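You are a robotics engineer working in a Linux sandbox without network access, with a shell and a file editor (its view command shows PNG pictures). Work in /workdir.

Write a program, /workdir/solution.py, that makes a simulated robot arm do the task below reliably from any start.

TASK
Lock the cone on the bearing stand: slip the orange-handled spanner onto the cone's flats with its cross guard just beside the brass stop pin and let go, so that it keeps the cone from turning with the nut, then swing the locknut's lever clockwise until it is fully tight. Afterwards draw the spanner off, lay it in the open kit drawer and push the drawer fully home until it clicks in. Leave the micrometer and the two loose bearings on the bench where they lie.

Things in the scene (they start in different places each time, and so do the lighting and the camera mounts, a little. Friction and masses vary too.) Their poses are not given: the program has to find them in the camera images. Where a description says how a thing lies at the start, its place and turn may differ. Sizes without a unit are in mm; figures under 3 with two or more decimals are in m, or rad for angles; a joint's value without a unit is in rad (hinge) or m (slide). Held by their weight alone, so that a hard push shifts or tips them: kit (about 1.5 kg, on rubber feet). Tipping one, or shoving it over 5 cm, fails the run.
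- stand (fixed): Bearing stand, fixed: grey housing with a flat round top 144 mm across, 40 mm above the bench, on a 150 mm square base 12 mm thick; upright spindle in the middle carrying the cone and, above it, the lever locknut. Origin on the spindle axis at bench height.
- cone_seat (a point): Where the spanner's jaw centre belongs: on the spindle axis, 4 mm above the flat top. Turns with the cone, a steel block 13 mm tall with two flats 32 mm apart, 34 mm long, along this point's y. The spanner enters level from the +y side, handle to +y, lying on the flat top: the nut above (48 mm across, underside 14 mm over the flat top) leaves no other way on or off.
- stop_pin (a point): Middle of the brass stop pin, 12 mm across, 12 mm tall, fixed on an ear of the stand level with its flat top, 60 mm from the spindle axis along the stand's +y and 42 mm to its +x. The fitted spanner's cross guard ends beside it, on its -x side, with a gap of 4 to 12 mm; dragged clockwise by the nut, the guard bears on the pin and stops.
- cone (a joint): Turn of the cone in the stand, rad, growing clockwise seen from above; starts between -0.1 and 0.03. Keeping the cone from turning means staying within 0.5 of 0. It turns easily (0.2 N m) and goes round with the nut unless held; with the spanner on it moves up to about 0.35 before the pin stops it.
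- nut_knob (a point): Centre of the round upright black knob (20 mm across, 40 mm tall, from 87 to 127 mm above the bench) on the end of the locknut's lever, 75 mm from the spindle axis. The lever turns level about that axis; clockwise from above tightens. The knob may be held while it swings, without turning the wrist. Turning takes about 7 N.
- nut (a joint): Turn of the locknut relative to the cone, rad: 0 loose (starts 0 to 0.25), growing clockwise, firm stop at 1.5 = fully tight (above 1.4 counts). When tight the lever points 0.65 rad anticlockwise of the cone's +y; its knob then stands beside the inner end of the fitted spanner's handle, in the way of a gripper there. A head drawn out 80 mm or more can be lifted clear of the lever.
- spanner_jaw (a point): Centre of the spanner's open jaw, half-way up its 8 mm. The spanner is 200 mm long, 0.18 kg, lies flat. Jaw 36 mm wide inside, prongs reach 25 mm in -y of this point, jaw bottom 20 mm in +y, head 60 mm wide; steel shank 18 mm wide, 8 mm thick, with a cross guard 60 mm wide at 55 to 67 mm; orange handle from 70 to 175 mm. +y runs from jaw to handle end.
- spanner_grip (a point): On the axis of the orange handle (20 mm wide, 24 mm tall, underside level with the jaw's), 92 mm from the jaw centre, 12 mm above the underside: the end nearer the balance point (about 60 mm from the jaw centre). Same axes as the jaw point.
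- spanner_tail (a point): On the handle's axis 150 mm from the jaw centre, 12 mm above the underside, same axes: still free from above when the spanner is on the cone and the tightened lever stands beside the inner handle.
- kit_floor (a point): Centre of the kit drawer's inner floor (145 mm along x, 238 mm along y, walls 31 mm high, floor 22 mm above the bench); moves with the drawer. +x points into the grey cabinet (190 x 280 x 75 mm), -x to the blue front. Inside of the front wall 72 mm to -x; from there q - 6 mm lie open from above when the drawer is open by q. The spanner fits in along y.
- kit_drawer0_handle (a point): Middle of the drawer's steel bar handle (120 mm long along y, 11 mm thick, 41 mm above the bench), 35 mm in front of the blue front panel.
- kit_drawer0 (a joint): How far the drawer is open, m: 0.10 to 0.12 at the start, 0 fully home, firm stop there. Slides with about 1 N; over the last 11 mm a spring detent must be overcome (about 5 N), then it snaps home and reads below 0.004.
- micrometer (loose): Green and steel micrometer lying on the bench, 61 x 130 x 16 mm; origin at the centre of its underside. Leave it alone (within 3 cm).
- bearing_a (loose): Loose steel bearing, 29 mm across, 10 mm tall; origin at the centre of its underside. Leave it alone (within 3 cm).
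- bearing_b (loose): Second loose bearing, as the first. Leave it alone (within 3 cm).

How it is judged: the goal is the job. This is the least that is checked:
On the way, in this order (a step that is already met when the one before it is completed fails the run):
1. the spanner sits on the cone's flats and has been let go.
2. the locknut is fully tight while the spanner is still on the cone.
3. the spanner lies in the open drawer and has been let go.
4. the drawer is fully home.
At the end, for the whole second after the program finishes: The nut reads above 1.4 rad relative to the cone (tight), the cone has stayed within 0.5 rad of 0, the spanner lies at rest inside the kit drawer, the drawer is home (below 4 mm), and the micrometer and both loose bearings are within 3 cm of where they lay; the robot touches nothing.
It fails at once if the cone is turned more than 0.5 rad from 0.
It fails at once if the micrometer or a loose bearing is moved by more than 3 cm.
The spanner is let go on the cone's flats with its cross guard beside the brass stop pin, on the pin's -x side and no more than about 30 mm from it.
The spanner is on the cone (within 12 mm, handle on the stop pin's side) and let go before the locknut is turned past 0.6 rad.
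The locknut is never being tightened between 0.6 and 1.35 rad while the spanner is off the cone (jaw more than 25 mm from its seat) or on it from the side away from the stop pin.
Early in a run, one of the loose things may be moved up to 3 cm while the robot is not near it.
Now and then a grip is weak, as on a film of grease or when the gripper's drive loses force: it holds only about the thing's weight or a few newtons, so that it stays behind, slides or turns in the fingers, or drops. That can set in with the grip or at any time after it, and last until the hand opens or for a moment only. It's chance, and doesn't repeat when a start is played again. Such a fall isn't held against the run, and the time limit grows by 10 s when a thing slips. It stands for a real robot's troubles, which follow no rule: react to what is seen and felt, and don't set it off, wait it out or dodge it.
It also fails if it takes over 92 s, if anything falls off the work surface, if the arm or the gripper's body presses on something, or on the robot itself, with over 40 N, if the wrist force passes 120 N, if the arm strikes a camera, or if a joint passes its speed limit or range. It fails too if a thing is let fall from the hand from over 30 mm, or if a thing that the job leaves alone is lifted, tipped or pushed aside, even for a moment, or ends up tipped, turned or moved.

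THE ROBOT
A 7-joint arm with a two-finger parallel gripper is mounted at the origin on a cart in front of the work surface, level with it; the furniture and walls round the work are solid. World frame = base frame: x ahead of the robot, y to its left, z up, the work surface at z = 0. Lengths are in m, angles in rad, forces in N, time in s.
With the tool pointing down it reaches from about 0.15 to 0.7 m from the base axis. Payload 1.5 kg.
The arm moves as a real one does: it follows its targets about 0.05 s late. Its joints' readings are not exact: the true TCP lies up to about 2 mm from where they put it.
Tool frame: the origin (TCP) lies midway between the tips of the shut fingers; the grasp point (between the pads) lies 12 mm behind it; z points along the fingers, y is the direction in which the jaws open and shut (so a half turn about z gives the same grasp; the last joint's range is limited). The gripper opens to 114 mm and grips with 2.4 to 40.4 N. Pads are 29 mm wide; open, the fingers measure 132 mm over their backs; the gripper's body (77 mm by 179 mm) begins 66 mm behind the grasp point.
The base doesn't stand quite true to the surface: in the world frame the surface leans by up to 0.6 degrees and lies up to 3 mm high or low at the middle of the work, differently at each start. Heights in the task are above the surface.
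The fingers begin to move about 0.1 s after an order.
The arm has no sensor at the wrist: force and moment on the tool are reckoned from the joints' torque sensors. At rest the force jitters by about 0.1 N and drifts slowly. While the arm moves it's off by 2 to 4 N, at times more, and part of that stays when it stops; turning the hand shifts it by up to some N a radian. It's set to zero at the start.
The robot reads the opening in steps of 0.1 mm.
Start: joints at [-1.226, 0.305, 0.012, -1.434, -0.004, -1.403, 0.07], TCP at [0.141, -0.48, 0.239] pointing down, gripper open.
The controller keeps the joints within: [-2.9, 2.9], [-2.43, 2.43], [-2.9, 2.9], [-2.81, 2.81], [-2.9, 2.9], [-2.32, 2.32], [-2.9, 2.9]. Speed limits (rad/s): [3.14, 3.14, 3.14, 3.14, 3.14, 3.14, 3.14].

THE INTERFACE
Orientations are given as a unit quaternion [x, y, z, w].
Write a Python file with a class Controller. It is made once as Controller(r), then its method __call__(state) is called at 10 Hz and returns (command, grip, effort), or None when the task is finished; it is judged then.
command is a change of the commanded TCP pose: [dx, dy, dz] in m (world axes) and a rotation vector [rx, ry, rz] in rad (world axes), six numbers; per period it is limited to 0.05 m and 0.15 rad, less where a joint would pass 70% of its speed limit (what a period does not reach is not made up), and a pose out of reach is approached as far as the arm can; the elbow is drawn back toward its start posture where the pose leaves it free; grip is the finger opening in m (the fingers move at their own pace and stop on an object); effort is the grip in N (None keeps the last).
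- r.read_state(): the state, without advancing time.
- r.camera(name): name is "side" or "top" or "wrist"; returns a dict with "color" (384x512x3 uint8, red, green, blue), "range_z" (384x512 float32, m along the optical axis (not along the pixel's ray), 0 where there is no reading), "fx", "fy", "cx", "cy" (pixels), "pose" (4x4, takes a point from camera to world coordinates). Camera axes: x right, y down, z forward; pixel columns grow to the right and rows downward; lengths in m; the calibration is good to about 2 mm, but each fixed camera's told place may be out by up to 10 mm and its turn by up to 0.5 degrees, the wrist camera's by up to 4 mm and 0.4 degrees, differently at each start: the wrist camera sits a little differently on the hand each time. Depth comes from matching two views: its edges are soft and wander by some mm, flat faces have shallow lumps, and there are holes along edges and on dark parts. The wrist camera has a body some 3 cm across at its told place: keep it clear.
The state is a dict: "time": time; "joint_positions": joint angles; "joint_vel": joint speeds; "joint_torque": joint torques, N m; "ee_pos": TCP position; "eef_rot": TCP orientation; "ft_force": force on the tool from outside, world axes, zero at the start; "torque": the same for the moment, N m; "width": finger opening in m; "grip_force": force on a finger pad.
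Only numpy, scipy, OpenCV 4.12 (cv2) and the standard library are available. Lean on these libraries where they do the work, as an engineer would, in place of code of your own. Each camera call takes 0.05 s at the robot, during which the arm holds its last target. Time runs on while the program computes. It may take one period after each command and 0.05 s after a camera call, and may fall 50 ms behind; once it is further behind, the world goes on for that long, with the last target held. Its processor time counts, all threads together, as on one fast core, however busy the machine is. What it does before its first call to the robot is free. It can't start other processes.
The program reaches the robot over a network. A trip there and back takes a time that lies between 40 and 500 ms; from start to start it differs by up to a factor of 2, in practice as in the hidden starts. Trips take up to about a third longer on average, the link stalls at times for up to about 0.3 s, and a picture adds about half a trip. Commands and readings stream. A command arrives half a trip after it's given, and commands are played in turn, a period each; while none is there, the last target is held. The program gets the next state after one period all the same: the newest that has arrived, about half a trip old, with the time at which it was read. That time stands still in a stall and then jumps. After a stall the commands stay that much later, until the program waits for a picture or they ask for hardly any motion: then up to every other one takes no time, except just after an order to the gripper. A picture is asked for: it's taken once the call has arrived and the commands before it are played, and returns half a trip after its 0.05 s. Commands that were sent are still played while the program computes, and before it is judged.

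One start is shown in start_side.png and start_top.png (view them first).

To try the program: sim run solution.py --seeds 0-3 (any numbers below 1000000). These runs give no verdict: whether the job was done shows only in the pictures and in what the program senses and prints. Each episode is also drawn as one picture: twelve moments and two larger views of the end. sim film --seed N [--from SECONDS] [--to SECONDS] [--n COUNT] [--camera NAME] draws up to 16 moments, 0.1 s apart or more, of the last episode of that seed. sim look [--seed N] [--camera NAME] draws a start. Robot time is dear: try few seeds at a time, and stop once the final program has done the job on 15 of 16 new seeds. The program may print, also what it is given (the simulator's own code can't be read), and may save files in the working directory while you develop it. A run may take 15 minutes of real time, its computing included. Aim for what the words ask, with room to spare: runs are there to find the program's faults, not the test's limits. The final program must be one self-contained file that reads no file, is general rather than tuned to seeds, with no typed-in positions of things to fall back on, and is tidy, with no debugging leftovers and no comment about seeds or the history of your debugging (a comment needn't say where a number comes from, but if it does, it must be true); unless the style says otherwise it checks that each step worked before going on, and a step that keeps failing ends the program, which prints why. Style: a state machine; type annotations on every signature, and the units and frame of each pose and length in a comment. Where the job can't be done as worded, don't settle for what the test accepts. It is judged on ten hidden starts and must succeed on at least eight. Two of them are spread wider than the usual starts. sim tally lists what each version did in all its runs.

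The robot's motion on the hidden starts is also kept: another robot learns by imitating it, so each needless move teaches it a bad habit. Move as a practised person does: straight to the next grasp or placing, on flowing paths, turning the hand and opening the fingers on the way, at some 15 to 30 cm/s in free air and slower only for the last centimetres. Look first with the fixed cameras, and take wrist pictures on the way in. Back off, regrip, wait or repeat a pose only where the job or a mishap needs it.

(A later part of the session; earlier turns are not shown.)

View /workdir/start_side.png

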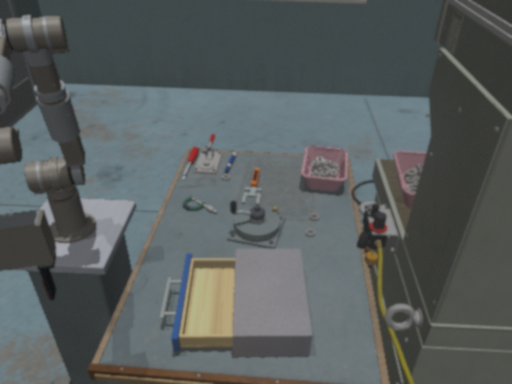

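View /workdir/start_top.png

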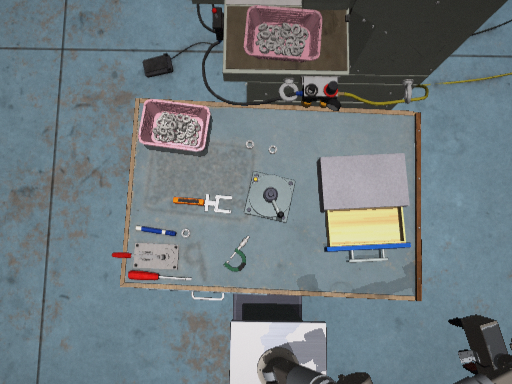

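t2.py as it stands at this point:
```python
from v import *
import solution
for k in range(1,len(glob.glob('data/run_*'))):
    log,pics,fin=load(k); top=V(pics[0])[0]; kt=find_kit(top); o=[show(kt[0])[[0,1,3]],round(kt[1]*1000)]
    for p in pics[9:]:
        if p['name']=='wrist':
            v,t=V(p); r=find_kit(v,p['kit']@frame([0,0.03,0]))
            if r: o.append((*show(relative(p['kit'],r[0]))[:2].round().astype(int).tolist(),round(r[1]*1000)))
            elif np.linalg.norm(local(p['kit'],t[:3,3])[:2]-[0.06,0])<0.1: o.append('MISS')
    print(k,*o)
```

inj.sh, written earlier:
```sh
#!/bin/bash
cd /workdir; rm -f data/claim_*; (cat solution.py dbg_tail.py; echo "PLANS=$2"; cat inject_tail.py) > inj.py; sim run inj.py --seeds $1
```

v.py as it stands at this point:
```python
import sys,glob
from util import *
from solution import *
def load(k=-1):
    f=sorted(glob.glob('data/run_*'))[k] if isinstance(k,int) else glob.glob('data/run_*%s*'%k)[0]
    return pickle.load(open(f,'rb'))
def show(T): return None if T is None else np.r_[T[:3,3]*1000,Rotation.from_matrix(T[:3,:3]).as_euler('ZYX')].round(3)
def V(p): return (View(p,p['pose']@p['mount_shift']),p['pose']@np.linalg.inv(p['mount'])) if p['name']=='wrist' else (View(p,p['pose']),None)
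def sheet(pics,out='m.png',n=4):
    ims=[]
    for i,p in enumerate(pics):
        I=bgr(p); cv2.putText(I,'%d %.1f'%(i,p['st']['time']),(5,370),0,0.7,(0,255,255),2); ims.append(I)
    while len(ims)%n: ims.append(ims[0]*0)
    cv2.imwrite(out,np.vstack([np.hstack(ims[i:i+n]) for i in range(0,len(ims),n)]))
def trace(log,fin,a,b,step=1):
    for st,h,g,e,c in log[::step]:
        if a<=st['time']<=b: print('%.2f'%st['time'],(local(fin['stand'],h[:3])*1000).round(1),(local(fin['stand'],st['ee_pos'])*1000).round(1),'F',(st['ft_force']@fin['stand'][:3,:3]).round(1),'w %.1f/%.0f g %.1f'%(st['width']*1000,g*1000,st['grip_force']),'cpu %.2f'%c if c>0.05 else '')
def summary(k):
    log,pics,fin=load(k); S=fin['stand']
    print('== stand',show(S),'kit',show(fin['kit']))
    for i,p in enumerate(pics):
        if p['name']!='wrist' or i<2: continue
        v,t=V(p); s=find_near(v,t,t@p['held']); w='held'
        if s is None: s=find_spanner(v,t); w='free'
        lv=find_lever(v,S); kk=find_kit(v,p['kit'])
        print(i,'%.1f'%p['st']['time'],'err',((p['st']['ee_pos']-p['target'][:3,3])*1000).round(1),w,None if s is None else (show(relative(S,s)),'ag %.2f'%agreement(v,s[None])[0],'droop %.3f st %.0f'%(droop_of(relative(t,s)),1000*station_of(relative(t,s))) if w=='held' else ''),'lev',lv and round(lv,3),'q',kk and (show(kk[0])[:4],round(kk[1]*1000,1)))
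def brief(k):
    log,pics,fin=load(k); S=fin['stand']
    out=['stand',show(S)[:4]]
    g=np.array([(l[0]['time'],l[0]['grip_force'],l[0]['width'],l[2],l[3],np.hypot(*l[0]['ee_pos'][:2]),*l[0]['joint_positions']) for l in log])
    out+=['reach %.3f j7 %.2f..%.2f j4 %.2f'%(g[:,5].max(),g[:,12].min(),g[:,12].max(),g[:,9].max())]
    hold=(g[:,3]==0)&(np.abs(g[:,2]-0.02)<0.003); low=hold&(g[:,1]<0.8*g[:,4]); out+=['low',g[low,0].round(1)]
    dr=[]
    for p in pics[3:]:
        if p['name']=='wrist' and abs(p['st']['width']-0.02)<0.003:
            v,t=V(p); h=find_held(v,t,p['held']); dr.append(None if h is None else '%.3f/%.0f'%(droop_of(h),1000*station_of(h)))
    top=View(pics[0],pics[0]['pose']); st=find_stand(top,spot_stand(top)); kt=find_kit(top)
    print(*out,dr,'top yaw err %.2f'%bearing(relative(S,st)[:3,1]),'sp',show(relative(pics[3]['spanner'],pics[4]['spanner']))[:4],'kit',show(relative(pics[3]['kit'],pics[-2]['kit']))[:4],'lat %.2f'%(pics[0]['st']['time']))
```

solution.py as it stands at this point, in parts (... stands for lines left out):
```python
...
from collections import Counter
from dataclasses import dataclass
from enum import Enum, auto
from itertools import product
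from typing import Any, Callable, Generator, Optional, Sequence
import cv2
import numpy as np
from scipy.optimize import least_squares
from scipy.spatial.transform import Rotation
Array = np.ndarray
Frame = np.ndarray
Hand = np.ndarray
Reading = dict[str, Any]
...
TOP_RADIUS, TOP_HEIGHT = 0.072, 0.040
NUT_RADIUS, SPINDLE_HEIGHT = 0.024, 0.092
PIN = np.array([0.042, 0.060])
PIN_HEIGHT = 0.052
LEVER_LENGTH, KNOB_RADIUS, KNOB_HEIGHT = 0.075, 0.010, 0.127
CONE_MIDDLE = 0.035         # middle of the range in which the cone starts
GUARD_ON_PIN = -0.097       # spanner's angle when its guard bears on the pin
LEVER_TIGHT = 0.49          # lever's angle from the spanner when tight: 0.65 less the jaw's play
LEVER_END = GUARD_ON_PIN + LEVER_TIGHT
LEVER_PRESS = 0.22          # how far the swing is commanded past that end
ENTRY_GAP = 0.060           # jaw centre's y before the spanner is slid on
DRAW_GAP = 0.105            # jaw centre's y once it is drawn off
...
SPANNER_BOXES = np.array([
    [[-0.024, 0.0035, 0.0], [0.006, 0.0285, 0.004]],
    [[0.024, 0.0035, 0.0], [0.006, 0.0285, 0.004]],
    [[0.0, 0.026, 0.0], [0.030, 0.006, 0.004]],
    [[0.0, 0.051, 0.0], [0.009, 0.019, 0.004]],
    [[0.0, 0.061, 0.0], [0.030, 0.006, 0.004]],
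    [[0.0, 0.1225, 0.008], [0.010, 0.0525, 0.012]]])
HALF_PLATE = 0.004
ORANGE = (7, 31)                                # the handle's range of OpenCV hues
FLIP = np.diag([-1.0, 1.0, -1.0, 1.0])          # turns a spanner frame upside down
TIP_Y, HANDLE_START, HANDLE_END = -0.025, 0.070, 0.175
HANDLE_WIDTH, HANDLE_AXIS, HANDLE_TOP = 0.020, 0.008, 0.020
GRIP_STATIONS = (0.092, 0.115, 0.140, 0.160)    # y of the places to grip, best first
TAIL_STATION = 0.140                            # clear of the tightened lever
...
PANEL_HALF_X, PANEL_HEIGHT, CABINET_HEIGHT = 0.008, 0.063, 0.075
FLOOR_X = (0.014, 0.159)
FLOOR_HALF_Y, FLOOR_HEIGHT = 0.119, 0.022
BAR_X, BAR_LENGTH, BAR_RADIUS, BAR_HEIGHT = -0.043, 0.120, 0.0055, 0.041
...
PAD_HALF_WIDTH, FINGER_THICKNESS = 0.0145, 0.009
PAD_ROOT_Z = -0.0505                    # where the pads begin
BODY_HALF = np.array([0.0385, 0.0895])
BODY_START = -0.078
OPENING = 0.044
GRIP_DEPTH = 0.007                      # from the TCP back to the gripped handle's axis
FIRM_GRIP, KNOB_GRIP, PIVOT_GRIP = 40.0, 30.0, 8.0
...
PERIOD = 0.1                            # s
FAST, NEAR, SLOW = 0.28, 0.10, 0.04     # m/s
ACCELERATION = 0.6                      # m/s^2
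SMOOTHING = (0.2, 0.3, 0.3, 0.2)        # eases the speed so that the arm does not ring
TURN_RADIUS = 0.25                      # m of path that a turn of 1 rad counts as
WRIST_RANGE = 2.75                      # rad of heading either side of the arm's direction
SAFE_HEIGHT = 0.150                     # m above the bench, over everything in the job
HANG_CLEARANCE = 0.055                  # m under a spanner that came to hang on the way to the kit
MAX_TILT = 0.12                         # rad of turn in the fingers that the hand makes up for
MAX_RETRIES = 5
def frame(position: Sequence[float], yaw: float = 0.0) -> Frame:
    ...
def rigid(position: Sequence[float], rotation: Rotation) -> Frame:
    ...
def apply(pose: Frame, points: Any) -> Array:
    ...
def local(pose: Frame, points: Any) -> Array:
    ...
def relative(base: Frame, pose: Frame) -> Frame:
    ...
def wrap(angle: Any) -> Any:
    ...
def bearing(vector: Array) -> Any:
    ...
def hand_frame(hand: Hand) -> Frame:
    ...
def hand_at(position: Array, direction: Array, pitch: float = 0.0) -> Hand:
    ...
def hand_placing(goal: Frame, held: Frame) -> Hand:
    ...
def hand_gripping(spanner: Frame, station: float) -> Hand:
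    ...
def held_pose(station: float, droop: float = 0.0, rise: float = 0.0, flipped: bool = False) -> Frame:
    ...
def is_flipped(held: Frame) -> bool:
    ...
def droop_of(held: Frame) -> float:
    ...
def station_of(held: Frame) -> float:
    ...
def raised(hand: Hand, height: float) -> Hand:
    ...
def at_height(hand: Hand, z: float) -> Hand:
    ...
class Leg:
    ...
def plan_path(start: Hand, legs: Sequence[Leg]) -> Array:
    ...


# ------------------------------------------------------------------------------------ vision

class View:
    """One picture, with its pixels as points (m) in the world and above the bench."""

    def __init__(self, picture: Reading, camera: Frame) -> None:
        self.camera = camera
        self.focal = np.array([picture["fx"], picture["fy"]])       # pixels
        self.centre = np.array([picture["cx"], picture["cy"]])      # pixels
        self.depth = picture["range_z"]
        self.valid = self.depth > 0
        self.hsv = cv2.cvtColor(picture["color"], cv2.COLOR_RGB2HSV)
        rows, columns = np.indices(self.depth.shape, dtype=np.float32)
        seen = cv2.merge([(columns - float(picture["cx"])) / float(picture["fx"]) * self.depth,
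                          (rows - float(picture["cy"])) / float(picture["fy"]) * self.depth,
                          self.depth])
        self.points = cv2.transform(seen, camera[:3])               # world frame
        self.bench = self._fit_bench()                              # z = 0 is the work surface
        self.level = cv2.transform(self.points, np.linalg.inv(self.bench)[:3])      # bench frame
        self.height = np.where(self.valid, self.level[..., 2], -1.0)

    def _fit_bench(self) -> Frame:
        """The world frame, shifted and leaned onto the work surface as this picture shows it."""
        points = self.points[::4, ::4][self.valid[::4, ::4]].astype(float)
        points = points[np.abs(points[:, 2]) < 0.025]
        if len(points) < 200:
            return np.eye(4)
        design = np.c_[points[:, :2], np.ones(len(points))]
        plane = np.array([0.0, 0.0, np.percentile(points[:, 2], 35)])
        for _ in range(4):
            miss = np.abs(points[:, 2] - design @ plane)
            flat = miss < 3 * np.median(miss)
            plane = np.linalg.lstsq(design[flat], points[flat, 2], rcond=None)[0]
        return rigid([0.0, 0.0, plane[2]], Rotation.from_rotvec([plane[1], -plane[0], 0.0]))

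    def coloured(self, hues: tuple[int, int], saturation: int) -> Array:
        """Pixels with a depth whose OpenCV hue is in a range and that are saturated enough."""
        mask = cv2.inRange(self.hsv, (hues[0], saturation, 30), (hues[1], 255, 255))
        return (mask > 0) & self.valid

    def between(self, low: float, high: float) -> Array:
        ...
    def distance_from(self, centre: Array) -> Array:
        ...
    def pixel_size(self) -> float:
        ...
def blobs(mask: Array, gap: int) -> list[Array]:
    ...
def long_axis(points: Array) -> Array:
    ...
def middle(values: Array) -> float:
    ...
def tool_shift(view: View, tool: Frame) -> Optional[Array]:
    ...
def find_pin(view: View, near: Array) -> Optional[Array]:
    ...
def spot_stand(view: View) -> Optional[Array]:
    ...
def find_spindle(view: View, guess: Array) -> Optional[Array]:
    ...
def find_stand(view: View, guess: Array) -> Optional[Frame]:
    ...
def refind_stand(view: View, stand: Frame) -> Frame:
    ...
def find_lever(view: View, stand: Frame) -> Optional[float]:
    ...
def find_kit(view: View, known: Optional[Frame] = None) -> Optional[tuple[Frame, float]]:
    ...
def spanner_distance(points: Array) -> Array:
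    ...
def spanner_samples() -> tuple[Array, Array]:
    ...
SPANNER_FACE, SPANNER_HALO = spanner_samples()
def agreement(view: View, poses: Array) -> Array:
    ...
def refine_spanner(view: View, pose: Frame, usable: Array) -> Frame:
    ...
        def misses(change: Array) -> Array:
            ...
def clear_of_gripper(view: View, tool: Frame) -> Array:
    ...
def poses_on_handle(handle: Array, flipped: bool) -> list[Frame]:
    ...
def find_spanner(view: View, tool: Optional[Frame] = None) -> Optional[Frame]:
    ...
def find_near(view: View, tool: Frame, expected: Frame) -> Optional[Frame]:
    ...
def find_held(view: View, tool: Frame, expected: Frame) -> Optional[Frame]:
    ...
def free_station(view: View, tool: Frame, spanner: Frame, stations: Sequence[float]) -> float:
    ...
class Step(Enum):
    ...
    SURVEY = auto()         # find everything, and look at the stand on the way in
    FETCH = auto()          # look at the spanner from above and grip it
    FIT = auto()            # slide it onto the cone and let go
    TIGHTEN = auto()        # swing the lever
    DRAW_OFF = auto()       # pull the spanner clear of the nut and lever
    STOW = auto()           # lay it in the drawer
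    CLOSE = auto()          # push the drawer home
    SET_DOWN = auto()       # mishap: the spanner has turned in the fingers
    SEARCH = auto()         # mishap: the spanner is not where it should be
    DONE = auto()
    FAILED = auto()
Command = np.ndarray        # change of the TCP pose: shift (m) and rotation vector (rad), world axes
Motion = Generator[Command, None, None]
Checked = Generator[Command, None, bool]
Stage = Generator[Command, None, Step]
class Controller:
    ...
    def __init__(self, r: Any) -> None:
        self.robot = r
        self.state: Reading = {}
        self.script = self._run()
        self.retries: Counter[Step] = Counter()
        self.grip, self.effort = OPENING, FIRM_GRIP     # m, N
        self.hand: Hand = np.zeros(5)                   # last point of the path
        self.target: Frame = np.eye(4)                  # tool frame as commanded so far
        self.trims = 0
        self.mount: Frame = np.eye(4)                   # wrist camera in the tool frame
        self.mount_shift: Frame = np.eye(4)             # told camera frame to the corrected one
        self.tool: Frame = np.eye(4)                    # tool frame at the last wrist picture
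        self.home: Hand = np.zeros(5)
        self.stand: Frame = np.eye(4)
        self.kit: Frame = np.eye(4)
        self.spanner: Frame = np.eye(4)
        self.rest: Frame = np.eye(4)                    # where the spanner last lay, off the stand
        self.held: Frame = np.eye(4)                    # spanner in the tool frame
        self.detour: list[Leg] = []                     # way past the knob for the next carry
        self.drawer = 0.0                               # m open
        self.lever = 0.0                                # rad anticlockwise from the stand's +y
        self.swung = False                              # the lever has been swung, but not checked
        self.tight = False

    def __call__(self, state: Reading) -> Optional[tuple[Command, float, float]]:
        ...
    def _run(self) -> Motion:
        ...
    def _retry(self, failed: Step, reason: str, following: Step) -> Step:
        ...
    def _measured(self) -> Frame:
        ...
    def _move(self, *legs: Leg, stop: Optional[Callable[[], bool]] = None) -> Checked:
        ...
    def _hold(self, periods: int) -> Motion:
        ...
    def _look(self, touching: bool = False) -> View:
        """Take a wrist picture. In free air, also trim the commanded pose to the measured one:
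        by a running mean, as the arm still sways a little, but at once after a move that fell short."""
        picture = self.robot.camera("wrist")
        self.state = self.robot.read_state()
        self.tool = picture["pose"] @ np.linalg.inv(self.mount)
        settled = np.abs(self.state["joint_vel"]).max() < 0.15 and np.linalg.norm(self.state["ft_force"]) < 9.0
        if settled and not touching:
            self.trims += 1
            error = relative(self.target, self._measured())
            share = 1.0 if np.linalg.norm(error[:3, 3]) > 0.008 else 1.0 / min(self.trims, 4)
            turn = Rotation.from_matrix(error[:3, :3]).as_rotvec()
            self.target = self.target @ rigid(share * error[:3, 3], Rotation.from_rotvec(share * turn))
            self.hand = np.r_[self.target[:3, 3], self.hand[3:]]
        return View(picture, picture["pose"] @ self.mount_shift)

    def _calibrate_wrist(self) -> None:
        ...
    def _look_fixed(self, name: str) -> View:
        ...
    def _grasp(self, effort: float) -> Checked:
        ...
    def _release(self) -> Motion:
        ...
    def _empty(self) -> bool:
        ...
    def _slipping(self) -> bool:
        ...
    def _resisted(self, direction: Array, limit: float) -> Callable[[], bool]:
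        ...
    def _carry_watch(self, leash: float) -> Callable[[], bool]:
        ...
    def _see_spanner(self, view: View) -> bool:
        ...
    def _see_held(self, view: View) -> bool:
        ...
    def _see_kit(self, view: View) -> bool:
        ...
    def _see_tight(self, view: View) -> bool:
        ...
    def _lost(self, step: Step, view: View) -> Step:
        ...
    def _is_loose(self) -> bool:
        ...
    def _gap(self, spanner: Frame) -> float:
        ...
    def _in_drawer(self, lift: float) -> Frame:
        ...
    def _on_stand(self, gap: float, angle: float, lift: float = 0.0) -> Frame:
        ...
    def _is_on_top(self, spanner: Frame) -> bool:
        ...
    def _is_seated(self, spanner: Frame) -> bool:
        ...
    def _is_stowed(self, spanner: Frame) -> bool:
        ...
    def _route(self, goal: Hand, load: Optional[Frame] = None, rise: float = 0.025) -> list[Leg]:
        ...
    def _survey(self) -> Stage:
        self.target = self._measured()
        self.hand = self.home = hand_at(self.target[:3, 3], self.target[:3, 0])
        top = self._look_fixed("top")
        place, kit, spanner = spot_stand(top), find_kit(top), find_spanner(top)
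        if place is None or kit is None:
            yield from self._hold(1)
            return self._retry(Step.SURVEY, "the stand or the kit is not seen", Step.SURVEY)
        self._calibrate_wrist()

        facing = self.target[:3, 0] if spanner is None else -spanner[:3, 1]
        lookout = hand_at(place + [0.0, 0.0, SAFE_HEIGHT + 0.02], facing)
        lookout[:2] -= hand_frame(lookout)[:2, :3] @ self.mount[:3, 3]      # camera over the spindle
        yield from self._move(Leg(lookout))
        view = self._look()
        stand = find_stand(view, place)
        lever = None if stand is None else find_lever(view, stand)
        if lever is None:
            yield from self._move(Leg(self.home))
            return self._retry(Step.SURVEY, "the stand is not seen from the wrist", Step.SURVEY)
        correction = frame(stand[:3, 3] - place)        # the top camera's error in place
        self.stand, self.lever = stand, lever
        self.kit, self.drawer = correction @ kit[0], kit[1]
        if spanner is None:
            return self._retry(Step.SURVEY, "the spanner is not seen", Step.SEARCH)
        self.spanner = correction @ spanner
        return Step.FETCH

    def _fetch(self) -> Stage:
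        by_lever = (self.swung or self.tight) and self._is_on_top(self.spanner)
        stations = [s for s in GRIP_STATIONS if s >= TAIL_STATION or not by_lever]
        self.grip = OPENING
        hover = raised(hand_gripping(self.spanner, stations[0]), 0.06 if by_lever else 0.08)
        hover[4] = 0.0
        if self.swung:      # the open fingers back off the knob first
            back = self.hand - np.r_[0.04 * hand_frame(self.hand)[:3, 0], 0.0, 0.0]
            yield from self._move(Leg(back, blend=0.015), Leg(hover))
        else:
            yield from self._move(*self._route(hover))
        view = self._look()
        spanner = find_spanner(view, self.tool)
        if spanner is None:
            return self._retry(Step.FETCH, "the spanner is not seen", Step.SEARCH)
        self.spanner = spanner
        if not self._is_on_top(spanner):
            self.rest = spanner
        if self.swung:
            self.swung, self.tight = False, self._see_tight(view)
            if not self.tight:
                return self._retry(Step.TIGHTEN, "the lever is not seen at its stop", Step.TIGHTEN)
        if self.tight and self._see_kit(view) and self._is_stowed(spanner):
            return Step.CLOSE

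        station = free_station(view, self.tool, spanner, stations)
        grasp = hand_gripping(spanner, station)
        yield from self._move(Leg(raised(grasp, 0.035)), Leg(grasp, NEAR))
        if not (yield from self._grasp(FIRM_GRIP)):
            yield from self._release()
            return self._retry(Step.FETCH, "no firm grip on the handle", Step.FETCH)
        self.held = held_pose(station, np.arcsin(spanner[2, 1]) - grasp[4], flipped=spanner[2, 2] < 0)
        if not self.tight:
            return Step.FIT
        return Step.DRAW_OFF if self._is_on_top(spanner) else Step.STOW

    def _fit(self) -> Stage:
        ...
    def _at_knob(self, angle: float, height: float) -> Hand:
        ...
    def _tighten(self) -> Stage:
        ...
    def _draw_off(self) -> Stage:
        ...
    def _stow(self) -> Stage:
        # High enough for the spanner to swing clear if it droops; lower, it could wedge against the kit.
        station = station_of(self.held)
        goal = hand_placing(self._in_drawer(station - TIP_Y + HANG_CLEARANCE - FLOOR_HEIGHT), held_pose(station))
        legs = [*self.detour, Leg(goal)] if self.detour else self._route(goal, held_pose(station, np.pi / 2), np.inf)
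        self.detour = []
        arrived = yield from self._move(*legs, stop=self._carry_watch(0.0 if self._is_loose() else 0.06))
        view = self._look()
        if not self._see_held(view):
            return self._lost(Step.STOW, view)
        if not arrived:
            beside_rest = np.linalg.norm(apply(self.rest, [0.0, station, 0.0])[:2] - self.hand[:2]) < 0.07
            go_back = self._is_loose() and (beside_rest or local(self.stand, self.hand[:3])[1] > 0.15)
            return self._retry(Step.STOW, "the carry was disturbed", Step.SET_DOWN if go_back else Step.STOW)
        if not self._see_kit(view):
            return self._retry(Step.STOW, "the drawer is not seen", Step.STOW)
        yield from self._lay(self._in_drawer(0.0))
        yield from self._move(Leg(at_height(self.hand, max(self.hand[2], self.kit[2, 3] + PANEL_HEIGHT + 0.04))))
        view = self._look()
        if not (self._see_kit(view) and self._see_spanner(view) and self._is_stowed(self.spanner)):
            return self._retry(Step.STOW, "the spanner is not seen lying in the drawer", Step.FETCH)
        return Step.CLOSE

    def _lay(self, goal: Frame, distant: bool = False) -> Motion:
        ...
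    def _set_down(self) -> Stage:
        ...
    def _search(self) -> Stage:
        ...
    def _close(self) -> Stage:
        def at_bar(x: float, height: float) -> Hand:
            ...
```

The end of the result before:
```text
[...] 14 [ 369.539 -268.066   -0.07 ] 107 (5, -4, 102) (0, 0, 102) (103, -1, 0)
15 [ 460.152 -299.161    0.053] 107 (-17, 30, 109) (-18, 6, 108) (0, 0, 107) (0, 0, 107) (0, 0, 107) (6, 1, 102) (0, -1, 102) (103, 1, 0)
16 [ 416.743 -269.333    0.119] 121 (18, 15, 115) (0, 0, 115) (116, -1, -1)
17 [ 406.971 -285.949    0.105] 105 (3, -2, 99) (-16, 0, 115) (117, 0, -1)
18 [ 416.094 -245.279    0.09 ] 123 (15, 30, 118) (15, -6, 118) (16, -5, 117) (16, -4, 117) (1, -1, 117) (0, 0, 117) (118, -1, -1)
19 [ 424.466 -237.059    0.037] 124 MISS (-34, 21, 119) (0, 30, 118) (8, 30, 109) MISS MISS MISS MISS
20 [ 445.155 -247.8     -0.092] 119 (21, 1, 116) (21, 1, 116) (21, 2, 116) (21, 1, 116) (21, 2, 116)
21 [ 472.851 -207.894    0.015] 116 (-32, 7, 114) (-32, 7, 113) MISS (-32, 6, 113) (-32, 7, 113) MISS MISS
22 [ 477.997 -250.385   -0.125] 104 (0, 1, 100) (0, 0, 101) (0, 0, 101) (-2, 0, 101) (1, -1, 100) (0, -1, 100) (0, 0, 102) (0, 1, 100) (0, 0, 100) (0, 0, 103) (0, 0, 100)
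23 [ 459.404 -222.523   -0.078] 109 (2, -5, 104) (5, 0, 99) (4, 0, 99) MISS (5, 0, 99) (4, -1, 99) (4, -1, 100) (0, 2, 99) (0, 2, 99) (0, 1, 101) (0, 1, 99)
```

```bash
cd /workdir; python -c "
from v import *
o=[]
for k,i in ((4,10),(21,11),(23,12),(19,16)):
    log,pics,fin=load(k); p=pics[i]; v,t=V(p)
    blue=v.coloured((98,120),110); b=blobs(blue&v.between(.059,.067),15); I=bgr(p).copy(); print(k,[x.sum() for x in b],show(v.bench),np.median(v.height[blue]),np.percentile(v.height[blue],90))
    I[v.between(.071,.079)]=(0,255,0); I[v.between(-.002,.002)]=(0,0,0)
    if b: I[b[0]]=(0,0,255)
    o.append(np.vstack([bgr(p),I]))
cv2.imwrite('m.png',np.hstack(o))"
```

View /workdir/m.png

```text
4 [np.int64(9)] [  0.      0.    -39.354  -0.     -0.134   0.005] 0.049795084 0.051037364
21 [np.int64(7)] [ 0.     0.    21.007 -0.    -0.003  0.003] 0.040089898 0.04112273
23 [np.int64(11)] [  0.      0.    -45.886   0.001  -0.123  -0.008] 0.04988558 0.051124077
19 [np.int64(898), np.int64(515)] [ 0.     0.    10.43  -0.     0.006 -0.   ] 0.06272055 0.06488703
```

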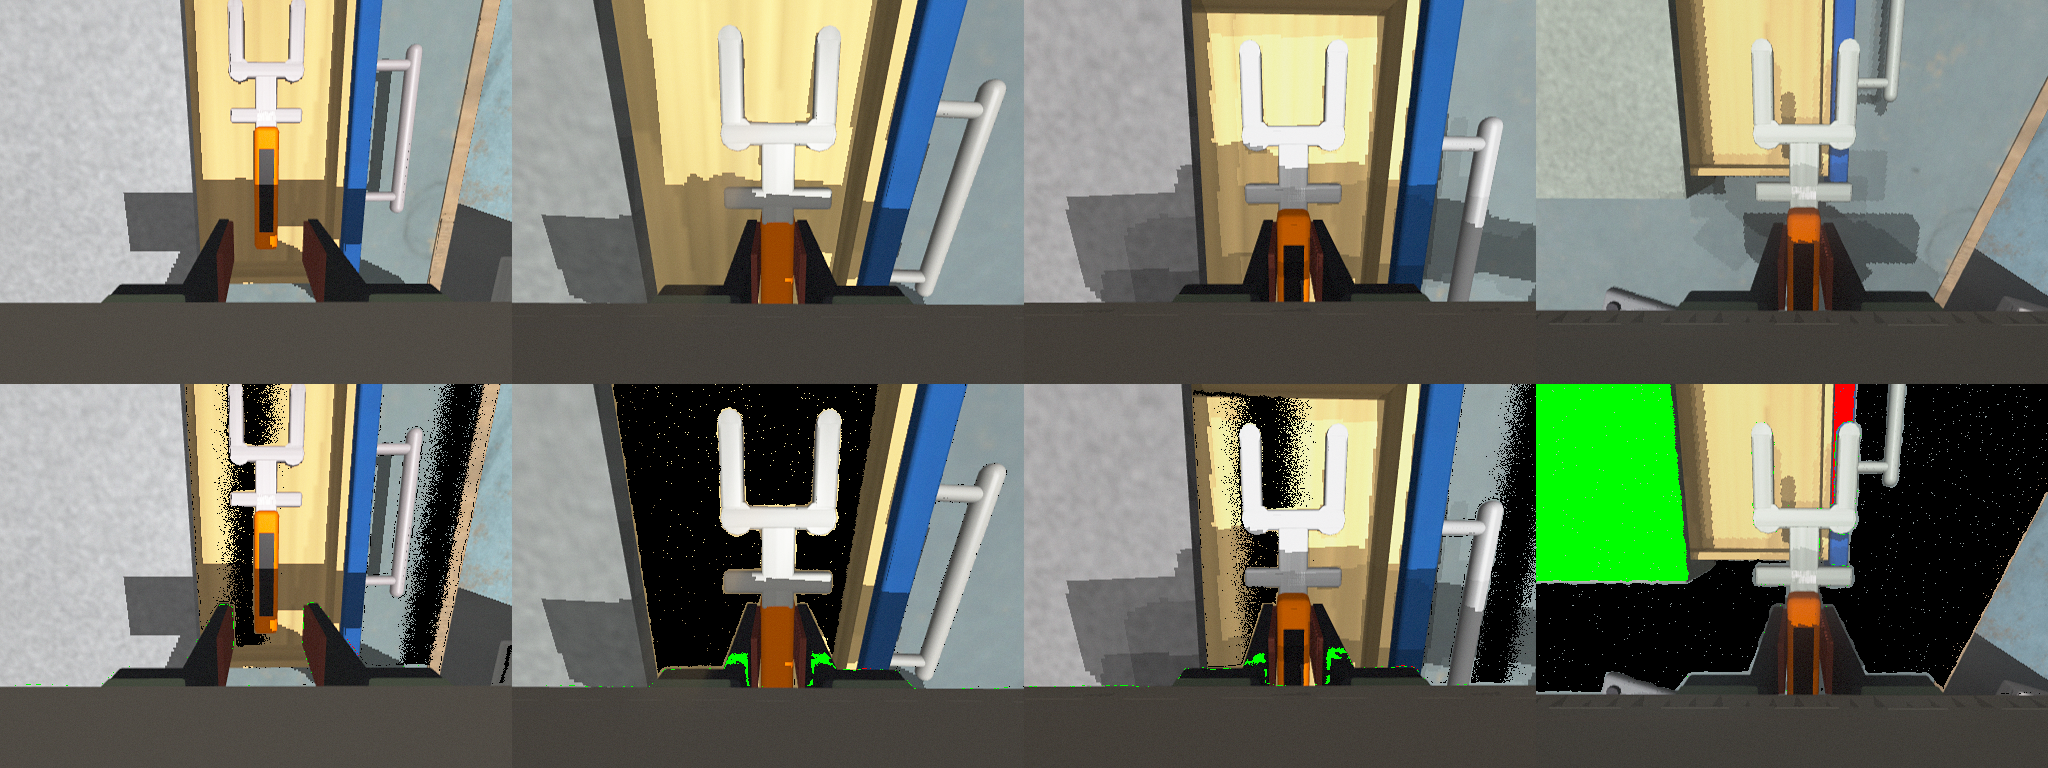

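```bash
cd /workdir; python - <<'E'
s=open('solution.py').read()
def rep(a,b):
    global s
    assert s.count(a)==1,a
    s=s.replace(a,b)
def between(a,b,new):
    global s
    i=s.index(a); j=s.index(b,i); s=s[:i]+new+s[j:]
rep("picture: Reading, camera: Frame) -> None:","picture: Reading, camera: Frame, bench: Optional[Frame] = None) -> None:")
rep("self.bench = self._fit_bench()                              #","self.bench = self._fit_bench(bench)                         #")
between("    def _fit_bench(","    def coloured(",'''    def _fit_bench(self, known: Optional[Frame]) -> Frame:
        """The world frame, shifted and leaned onto the work surface as this picture shows it.
        A surface already `known` keeps the drawer's floor from being taken for it."""
        base, tolerance = (np.eye(4), 0.025) if known is None else (known, 0.008)
        points = local(base, self.points[::4, ::4][self.valid[::4, ::4]])
        points = points[np.abs(points[:, 2]) < tolerance]
        if len(points) < 200:
            return base
        design = np.c_[points[:, :2], np.ones(len(points))]
        damping = np.diag([0.02 ** 2, 0.02 ** 2, 0.0])      # a patch under 2 cm says little about lean
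        plane = np.array([0.0, 0.0, np.percentile(points[:, 2], 35)])
        for _ in range(4):
            miss = np.abs(points[:, 2] - design @ plane)
            flat = miss <= 3 * np.median(miss)
            rows = design[flat]
            plane = np.linalg.solve(rows.T @ rows + len(rows) * damping, rows.T @ points[flat, 2])
        return base @ rigid([0.0, 0.0, plane[2]], Rotation.from_rotvec([plane[1], -plane[0], 0.0]))

''')
rep('''return View(picture, picture["pose"] @ self.mount_shift)''','''return View(picture, picture["pose"] @ self.mount_shift, self.bench)''')
rep("""        self.stand: Frame = np.eye(4)
""","""        self.bench: Optional[Frame] = None              # work surface as the wrist camera sees it
        self.stand: Frame = np.eye(4)
""")
rep("self.stand, self.lever = stand, lever","self.bench, self.stand, self.lever = view.bench, stand, lever")
rep("""        if self.tight and self._see_kit(view) and self._is_stowed(spanner):
            return Step.CLOSE
""","""        if self.tight:
            self._see_kit(view)
            if self._is_stowed(spanner):
                return Step.CLOSE
""")
rep("""        if not (self._see_kit(view) and self._see_spanner(view) and self._is_stowed(self.spanner)):
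""","""        self._see_kit(view)
        if not (self._see_spanner(view) and self._is_stowed(self.spanner)):
""")
rep("""            beside_rest = np.linalg.norm(apply(self.rest, [0.0, station, 0.0])[:2] - self.hand[:2]) < 0.07
""","""            beside_rest = np.linalg.norm(local(self.rest, self.hand[:3])[:2] - [0.0, station]) < 0.07
""")
open('solution.py','w').write(s)
E
sed -i "s/View(p,p\['pose'\]@p\['mount_shift'\])/View(p,p['pose']@p['mount_shift'],None if p['stand'][0,3]==0 else p['stand']@frame(-p['stand'][:3,3]*[1,1,0]@p['stand'][:3,:3]*[1,1,0],0)@frame([0,0,0],-bearing(p['stand'][:3,1])))/" v.py; python t2.py | grep MISS; ./inj.sh 19-22 "[(3,3.2,99,'grease'),(3,4.0,1.2,'grease'),(3,4.5,99,'drive'),(3,3.8,99,'drop')]"
```

```text
19 [ 424.467 -237.056    0.037] 124 MISS (-34, 21, 119) (0, 30, 118) (8, 30, 109) MISS MISS MISS MISS
seed 19: ran (42.27 s, 0.28 s of it while the program computed)
  peaks (forces smoothed over 0.04 s; joint_speed as a share of its limit): {'wrist_N': 15.71, 'joint_speed': 0.38}
  printed:
    PLAN (3, 3.2, 99, 'grease')
      0.0 s  SURVEY
      4.1 s  FETCH
      7.6 s  FIT
     11.6 s  TIGHTEN
     20.1 s  FETCH
     23.2 s  DRAW_OFF
    DRAW_OFF: the spanner slipped out of the fingers.
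     25.0 s  FETCH
     28.2 s  DRAW_OFF
     30.1 s  STOW
     36.5 s  CLOSE
     40.9 s  DONE
    saved run_1799222783.89.pkl shift [ 0.0009  0.0021 -0.0006] drawer -0.0006 lever 0.405
seed 20: ran (39.66 s, 0.21 s of it while the program computed)
  peaks (forces smoothed over 0.04 s; joint_speed as a share of its limit): {'wrist_N': 13.27, 'joint_speed': 0.54}
  printed:
    PLAN (3, 4.0, 1.2, 'grease')
      0.0 s  SURVEY
      3.8 s  FETCH
      7.3 s  FIT
     11.2 s  TIGHTEN
     19.6 s  FETCH
     22.6 s  DRAW_OFF
     24.5 s  STOW
     34.0 s  CLOSE
     38.3 s  DONE
    saved run_1799222712.81.pkl shift [-0.0004 -0.0002  0.0014] drawer -0.0005 lever 0.398
seed 21: ran (47.58 s, 0.38 s of it while the program computed)
  peaks (forces smoothed over 0.04 s; joint_speed as a share of its limit): {'wrist_N': 17.64, 'joint_speed': 0.4}
  printed:
    PLAN (3, 3.8, 99, 'drop')
      0.0 s  SURVEY
      4.1 s  FETCH
      7.5 s  FIT
     12.2 s  TIGHTEN
     20.2 s  FETCH
     23.2 s  DRAW_OFF
     25.2 s  STOW
    STOW: the spanner slipped out of the fingers.
     28.0 s  FETCH
     35.7 s  STOW
     41.8 s  CLOSE
     46.2 s  DONE
    saved run_1799222725.28.pkl shift [-0.0013  0.0002  0.0006] drawer -0.0005 lever 0.384
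seed 22: ran (38.84 s, 0.25 s of it while the program computed)
  peaks (forces smoothed over 0.04 s; joint_speed as a share of its limit): {'wrist_N': 18.17, 'joint_speed': 0.43}
  printed:
    PLAN (3, 4.5, 99, 'drive')
      0.0 s  SURVEY
      3.8 s  FETCH
      7.6 s  FIT
     11.7 s  TIGHTEN
     19.8 s  FETCH
     22.7 s  DRAW_OFF
     24.8 s  STOW
     33.3 s  CLOSE
     37.5 s  DONE
    saved run_1799222718.63.pkl shift [ 0.0015 -0.0009 -0.002 ] drawer -0.0005 lever 0.397
seed 19 drawn, picture: /workdir/pics/film_30_19.png
seed 20 drawn, picture: /workdir/pics/film_30_20.png
seed 21 drawn, picture: /workdir/pics/film_30_21.png
seed 22 drawn, picture: /workdir/pics/film_30_22.png
4 run
```

```bash
cd /workdir; python -c "
from v import *
a=[]
for k,i,j in (('2783.89',7,11),('2712.81',9,11),('2725.28',9,13),('2718.63',9,11)):
    log,pics,fin=load(k); a+=pics[i:j]
sheet(a)
summary('2725.28')
log,pics,fin=load('2783.89'); trace(log,fin,23,25,2)
log,pics,fin=load('2712.81'); fin['stand']=pics[10]['kit']; trace(log,fin,27,34,2)
"; sim film --seed 21 --from 26 --to 42 --n 16
```

View /workdir/m.png

```text
== stand [480.001 112.783   4.263  -0.19    0.014  -0.009] kit [ 572.829 -271.134    4.277   -0.093    0.014   -0.004]
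2 4.1 err [-1.4 -1.7  2.3] free (array([187.522,  13.646,   3.824,   0.359,   0.002,  -0.   ]), 'ag 0.89', '') lev 1.917 q None
3 5.9 err [ 0.2 -0.1 -0.1] free (array([188.008,  14.427,   4.855,   0.362,  -0.002,   0.001]), 'ag 0.93', '') lev None q None
4 9.8 err [-0.   1.4  0.7] held (array([-2.832, 60.781, 61.768,  0.048, -0.001,  0.001]), 'ag 0.68', 'droop 0.000 st 92') lev None q None
5 11.9 err [-0.1 -1.5 -0.4] held (array([-0.466, -1.71 , 44.882,  0.025,  0.   , -0.003]), 'ag 0.60', 'droop -0.001 st 92') lev 0.343 q None
6 14.9 err [ 0.8 -0.3  0.8] free (array([ 0.99 , -1.388, 43.2  ,  0.027, -0.002, -0.001]), 'ag 0.82', '') lev 1.925 q None
7 21.6 err [-1.   0.8 -0.5] free (array([-0.351, -0.383, 44.052, -0.111,  0.   ,  0.   ]), 'ag 0.84', '') lev 0.384 q None
8 25.2 err [-0.4  0.7 -0.5] held (array([  3.038, 104.396,  69.672,  -0.027,  -0.013,  -0.   ]), 'ag 0.82', 'droop -0.002 st 141') lev None q None
9 28.0 err [-0.  -1.2  1.4] free (array([195.628,  -1.828,  -1.439,   2.339,   0.08 ,   0.081]), 'ag 0.02', '') lev None q (array([ 455.553, -261.319,    5.884,   -0.092]), 116.1)
10 31.2 err [-0.1 -0.8 -1.2] free (array([  20.584, -170.167,   18.012,   -0.799,   -0.106,   -0.075]), 'ag 0.46', '') lev None q None
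11 38.8 err [0.2 0.5 0.2] held (array([ 101.497, -442.441,  175.385,    0.093,   -0.089,    0.009]), 'ag 0.70', 'droop 0.001 st 91') lev None q (array([ 455.802, -261.064,    5.926,   -0.107]), 116.5)
12 41.8 err [-0.1  0.2 -0.9] free (array([ 122.802, -441.54 ,   25.438,    0.091,   -0.   ,    0.003]), 'ag 0.97', '') lev None q (array([ 456.403, -260.157,    6.069,   -0.089]), 115.9)
13 46.2 err [-0.6 -0.  -0.6] free None lev None q (array([ 572.828, -271.132,    4.278,   -0.093]), -0.5)
23.04 [ 13.4 139.3  45. ] [ 13.3 138.9  44.3] F [ 0.6  2.6 -1.3] w 35.3/0 g 0.0 
23.25 [ 13.2 139.6  45. ] [ 13.6 138.9  44.1] F [ 1.1  1.8 -0.4] w 19.8/0 g 40.0 
23.43 [ 11.7 142.7  45.3] [ 13.7 139.   43.8] F [1.3 2.3 0.1] w 20.0/0 g 9.6 
23.64 [  8.9 148.4  45.9] [ 13.7 139.   43.6] F [ 1.3  1.7 -0.1] w 20.0/0 g 7.1 
23.84 [  6.3 158.3  46.5] [ 12.3 142.2  43.6] F [ 2.6 -1.4 -1.5] w 20.0/0 g 7.1 
24.04 [  6.5 175.6  46.8] [  7.1 150.3  44.1] F [ 2.3  0.6 -3.9] w 20.0/0 g 7.1 
24.25 [  7.4 199.4  49.4] [  6.7 169.1  48.9] F [ 2.9  1.2 -1. ] w 20.0/0 g 7.1 
24.44 [  8.4 226.2  61.4] [  6.6 189.8  48.2] F [ 2.5 -0.2 -2.4] w 17.4/0 g 0.0 
24.65 [  8.4 226.2  61.4] [  0.9 222.7  57.1] F [ 0.4  0.6 -1.2] w 0.4/0 g 0.0 
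24.85 [  8.1 226.2  62. ] [  2.4 229.7  61.3] F [ 0.1 -0.6 -1. ] w 0.4/44 g 0.0 
27.21 [ 62.8  70.6 226.7] [ 57.4  87.8 229.3] F [ 0.5  3.4 -1.4] w 20.0/0 g 40.0 
27.40 [ 63.5  67.4 226.8] [ 60.6  70.9 228.1] F [ 0.8  2.6 -0.8] w 20.0/0 g 40.0 
27.84 [ 63.   64.4 226.7] [ 62.7  69.8 226.6] F [ 0.4  3.5 -2. ] w 19.9/0 g 8.0 
28.04 [ 62.8  46.4 226. ] [ 63.7  67.1 226.2] F [ 1.7  2.  -0.8] w 19.9/0 g 8.0 
28.24 [ 62.5   6.7 224.6] [ 63.1  46.9 226. ] F [ 2.7  3.  -0.1] w 19.9/0 g 8.0 
28.43 [ 62.1 -45.7 222.6] [ 62.4   6.6 224.4] F [-1.2  2.4 -2.4] w 19.9/0 g 8.0 
28.63 [ 61.7 -92.4 220.8] [ 62.9 -46.6 222.4] F [ 1.7  1.8 -2.5] w 19.9/0 g 8.0 
28.83 [  61.5 -121.6  219.6] [ 60.2 -97.8 220.5] F [ 0.5  2.  -1.7] w 19.9/0 g 8.0 
29.04 [  61.3 -129.2  204.8] [  59.6 -126.8  218.8] F [1.8 0.2 0. ] w 19.9/0 g 8.0 
29.24 [  61.3 -118.2  200. ] [  62.4 -132.3  205.8] F [2.  1.1 1.1] w 19.9/0 g 8.0 
29.38 [  61.3 -102.4  200.6] [  60.7 -133.1  203.9] F [ 1.2 -1.8 12.1] w 19.9/0 g 8.0 
29.64 [ 61.3 -85.5 200. ] [  65.4 -110.3  205.2] F [0.9 1.4 9.2] w 19.9/0 g 8.0 
29.84 [ 61.3 -68.7 197.8] [ 63.7 -94.8 204.8] F [0.  2.3 8.4] w 19.9/0 g 8.0 
30.04 [ 61.3 -51.8 194.2] [ 64.8 -72.8 202.3] F [-0.1  2.8  9.3] w 19.9/0 g 8.0 
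30.13 [ 61.3 -27.3 184.8] [ 64.9 -64.5 200.7] F [0.9 2.8 9.5] w 19.9/0 g 8.0 
30.43 [ 61.3  -2.9 171.6] [ 65.1 -46.1 192.4] F [ 2.2 -1.2 -3.8] w 19.9/0 g 8.0 
30.64 [ 61.3  11.6 160.3] [ 63.7 -17.5 182.1] F [ 0.5  2.1 -1.3] w 19.9/0 g 8.0 
30.84 [ 61.3  24.2 148.8] [ 63.    3.9 168.1] F [2.7 1.6 0.4] w 19.9/0 g 8.0 
31.04 [ 61.3  35.5 136.1] [ 60.   16.5 152.5] F [1.2 1.6 0.3] w 20.0/0 g 8.0 
31.24 [ 61.3  45.9 122.3] [ 59.5  28.1 140.4] F [ 2.   0.6 -0.2] w 20.0/0 g 8.0 
31.43 [ 61.3  57.2 102.4] [ 59.1  37.4 130.5] F [ 1.4 -0.4  0.9] w 20.0/0 g 8.0 
31.64 [61.3 67.6 75. ] [ 59.9  47.  117.6] F [ 1.3  1.  -0.4] w 20.0/0 g 8.0 
31.83 [61.3 73.3 47.7] [61.4 57.  97.1] F [1.1 0.3 1.6] w 20.0/0 g 8.0 
32.02 [61.3 75.5 31.2] [61.  67.8 69.7] F [1.8 0.7 1.5] w 20.0/0 g 8.0 
32.23 [61.3 75.9 28. ] [60.6 74.1 42.4] F [ 1.8  1.1 -0.2] w 20.0/0 g 8.0 
32.44 [61.3 75.9 28. ] [62.5 75.2 33.3] F [-0.6  1.4 10.5] w 20.0/44 g 8.1 
32.64 [61.3 75.9 28.5] [63.3 75.2 32.9] F [-0.4  1.8 12.9] w 20.0/44 g 8.1 
32.84 [61.3 75.9 35.7] [59.9 75.3 27.6] F [0.2 1.3 0.2] w 37.7/44 g 0.0 
33.03 [61.5 75.9 58.1] [60.9 75.8 27.5] F [ 0.7  1.1 -0.3] w 43.9/44 g 0.0 
33.23 [61.7 75.9 85.6] [57.3 76.8 34.3] F [ 1.   1.2 -0.4] w 44.0/44 g 0.0 
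33.43 [ 61.8  75.9 100. ] [61.  77.  62.7] F [-0.   0.8  0.8] w 44.0/44 g 0.0 
33.63 [ 61.8  75.9 102.6] [61.9 77.7 89.3] F [0.6 0.1 1.7] w 44.0/44 g 0.0 
picture: /workdir/pics/part_2_21.png
```

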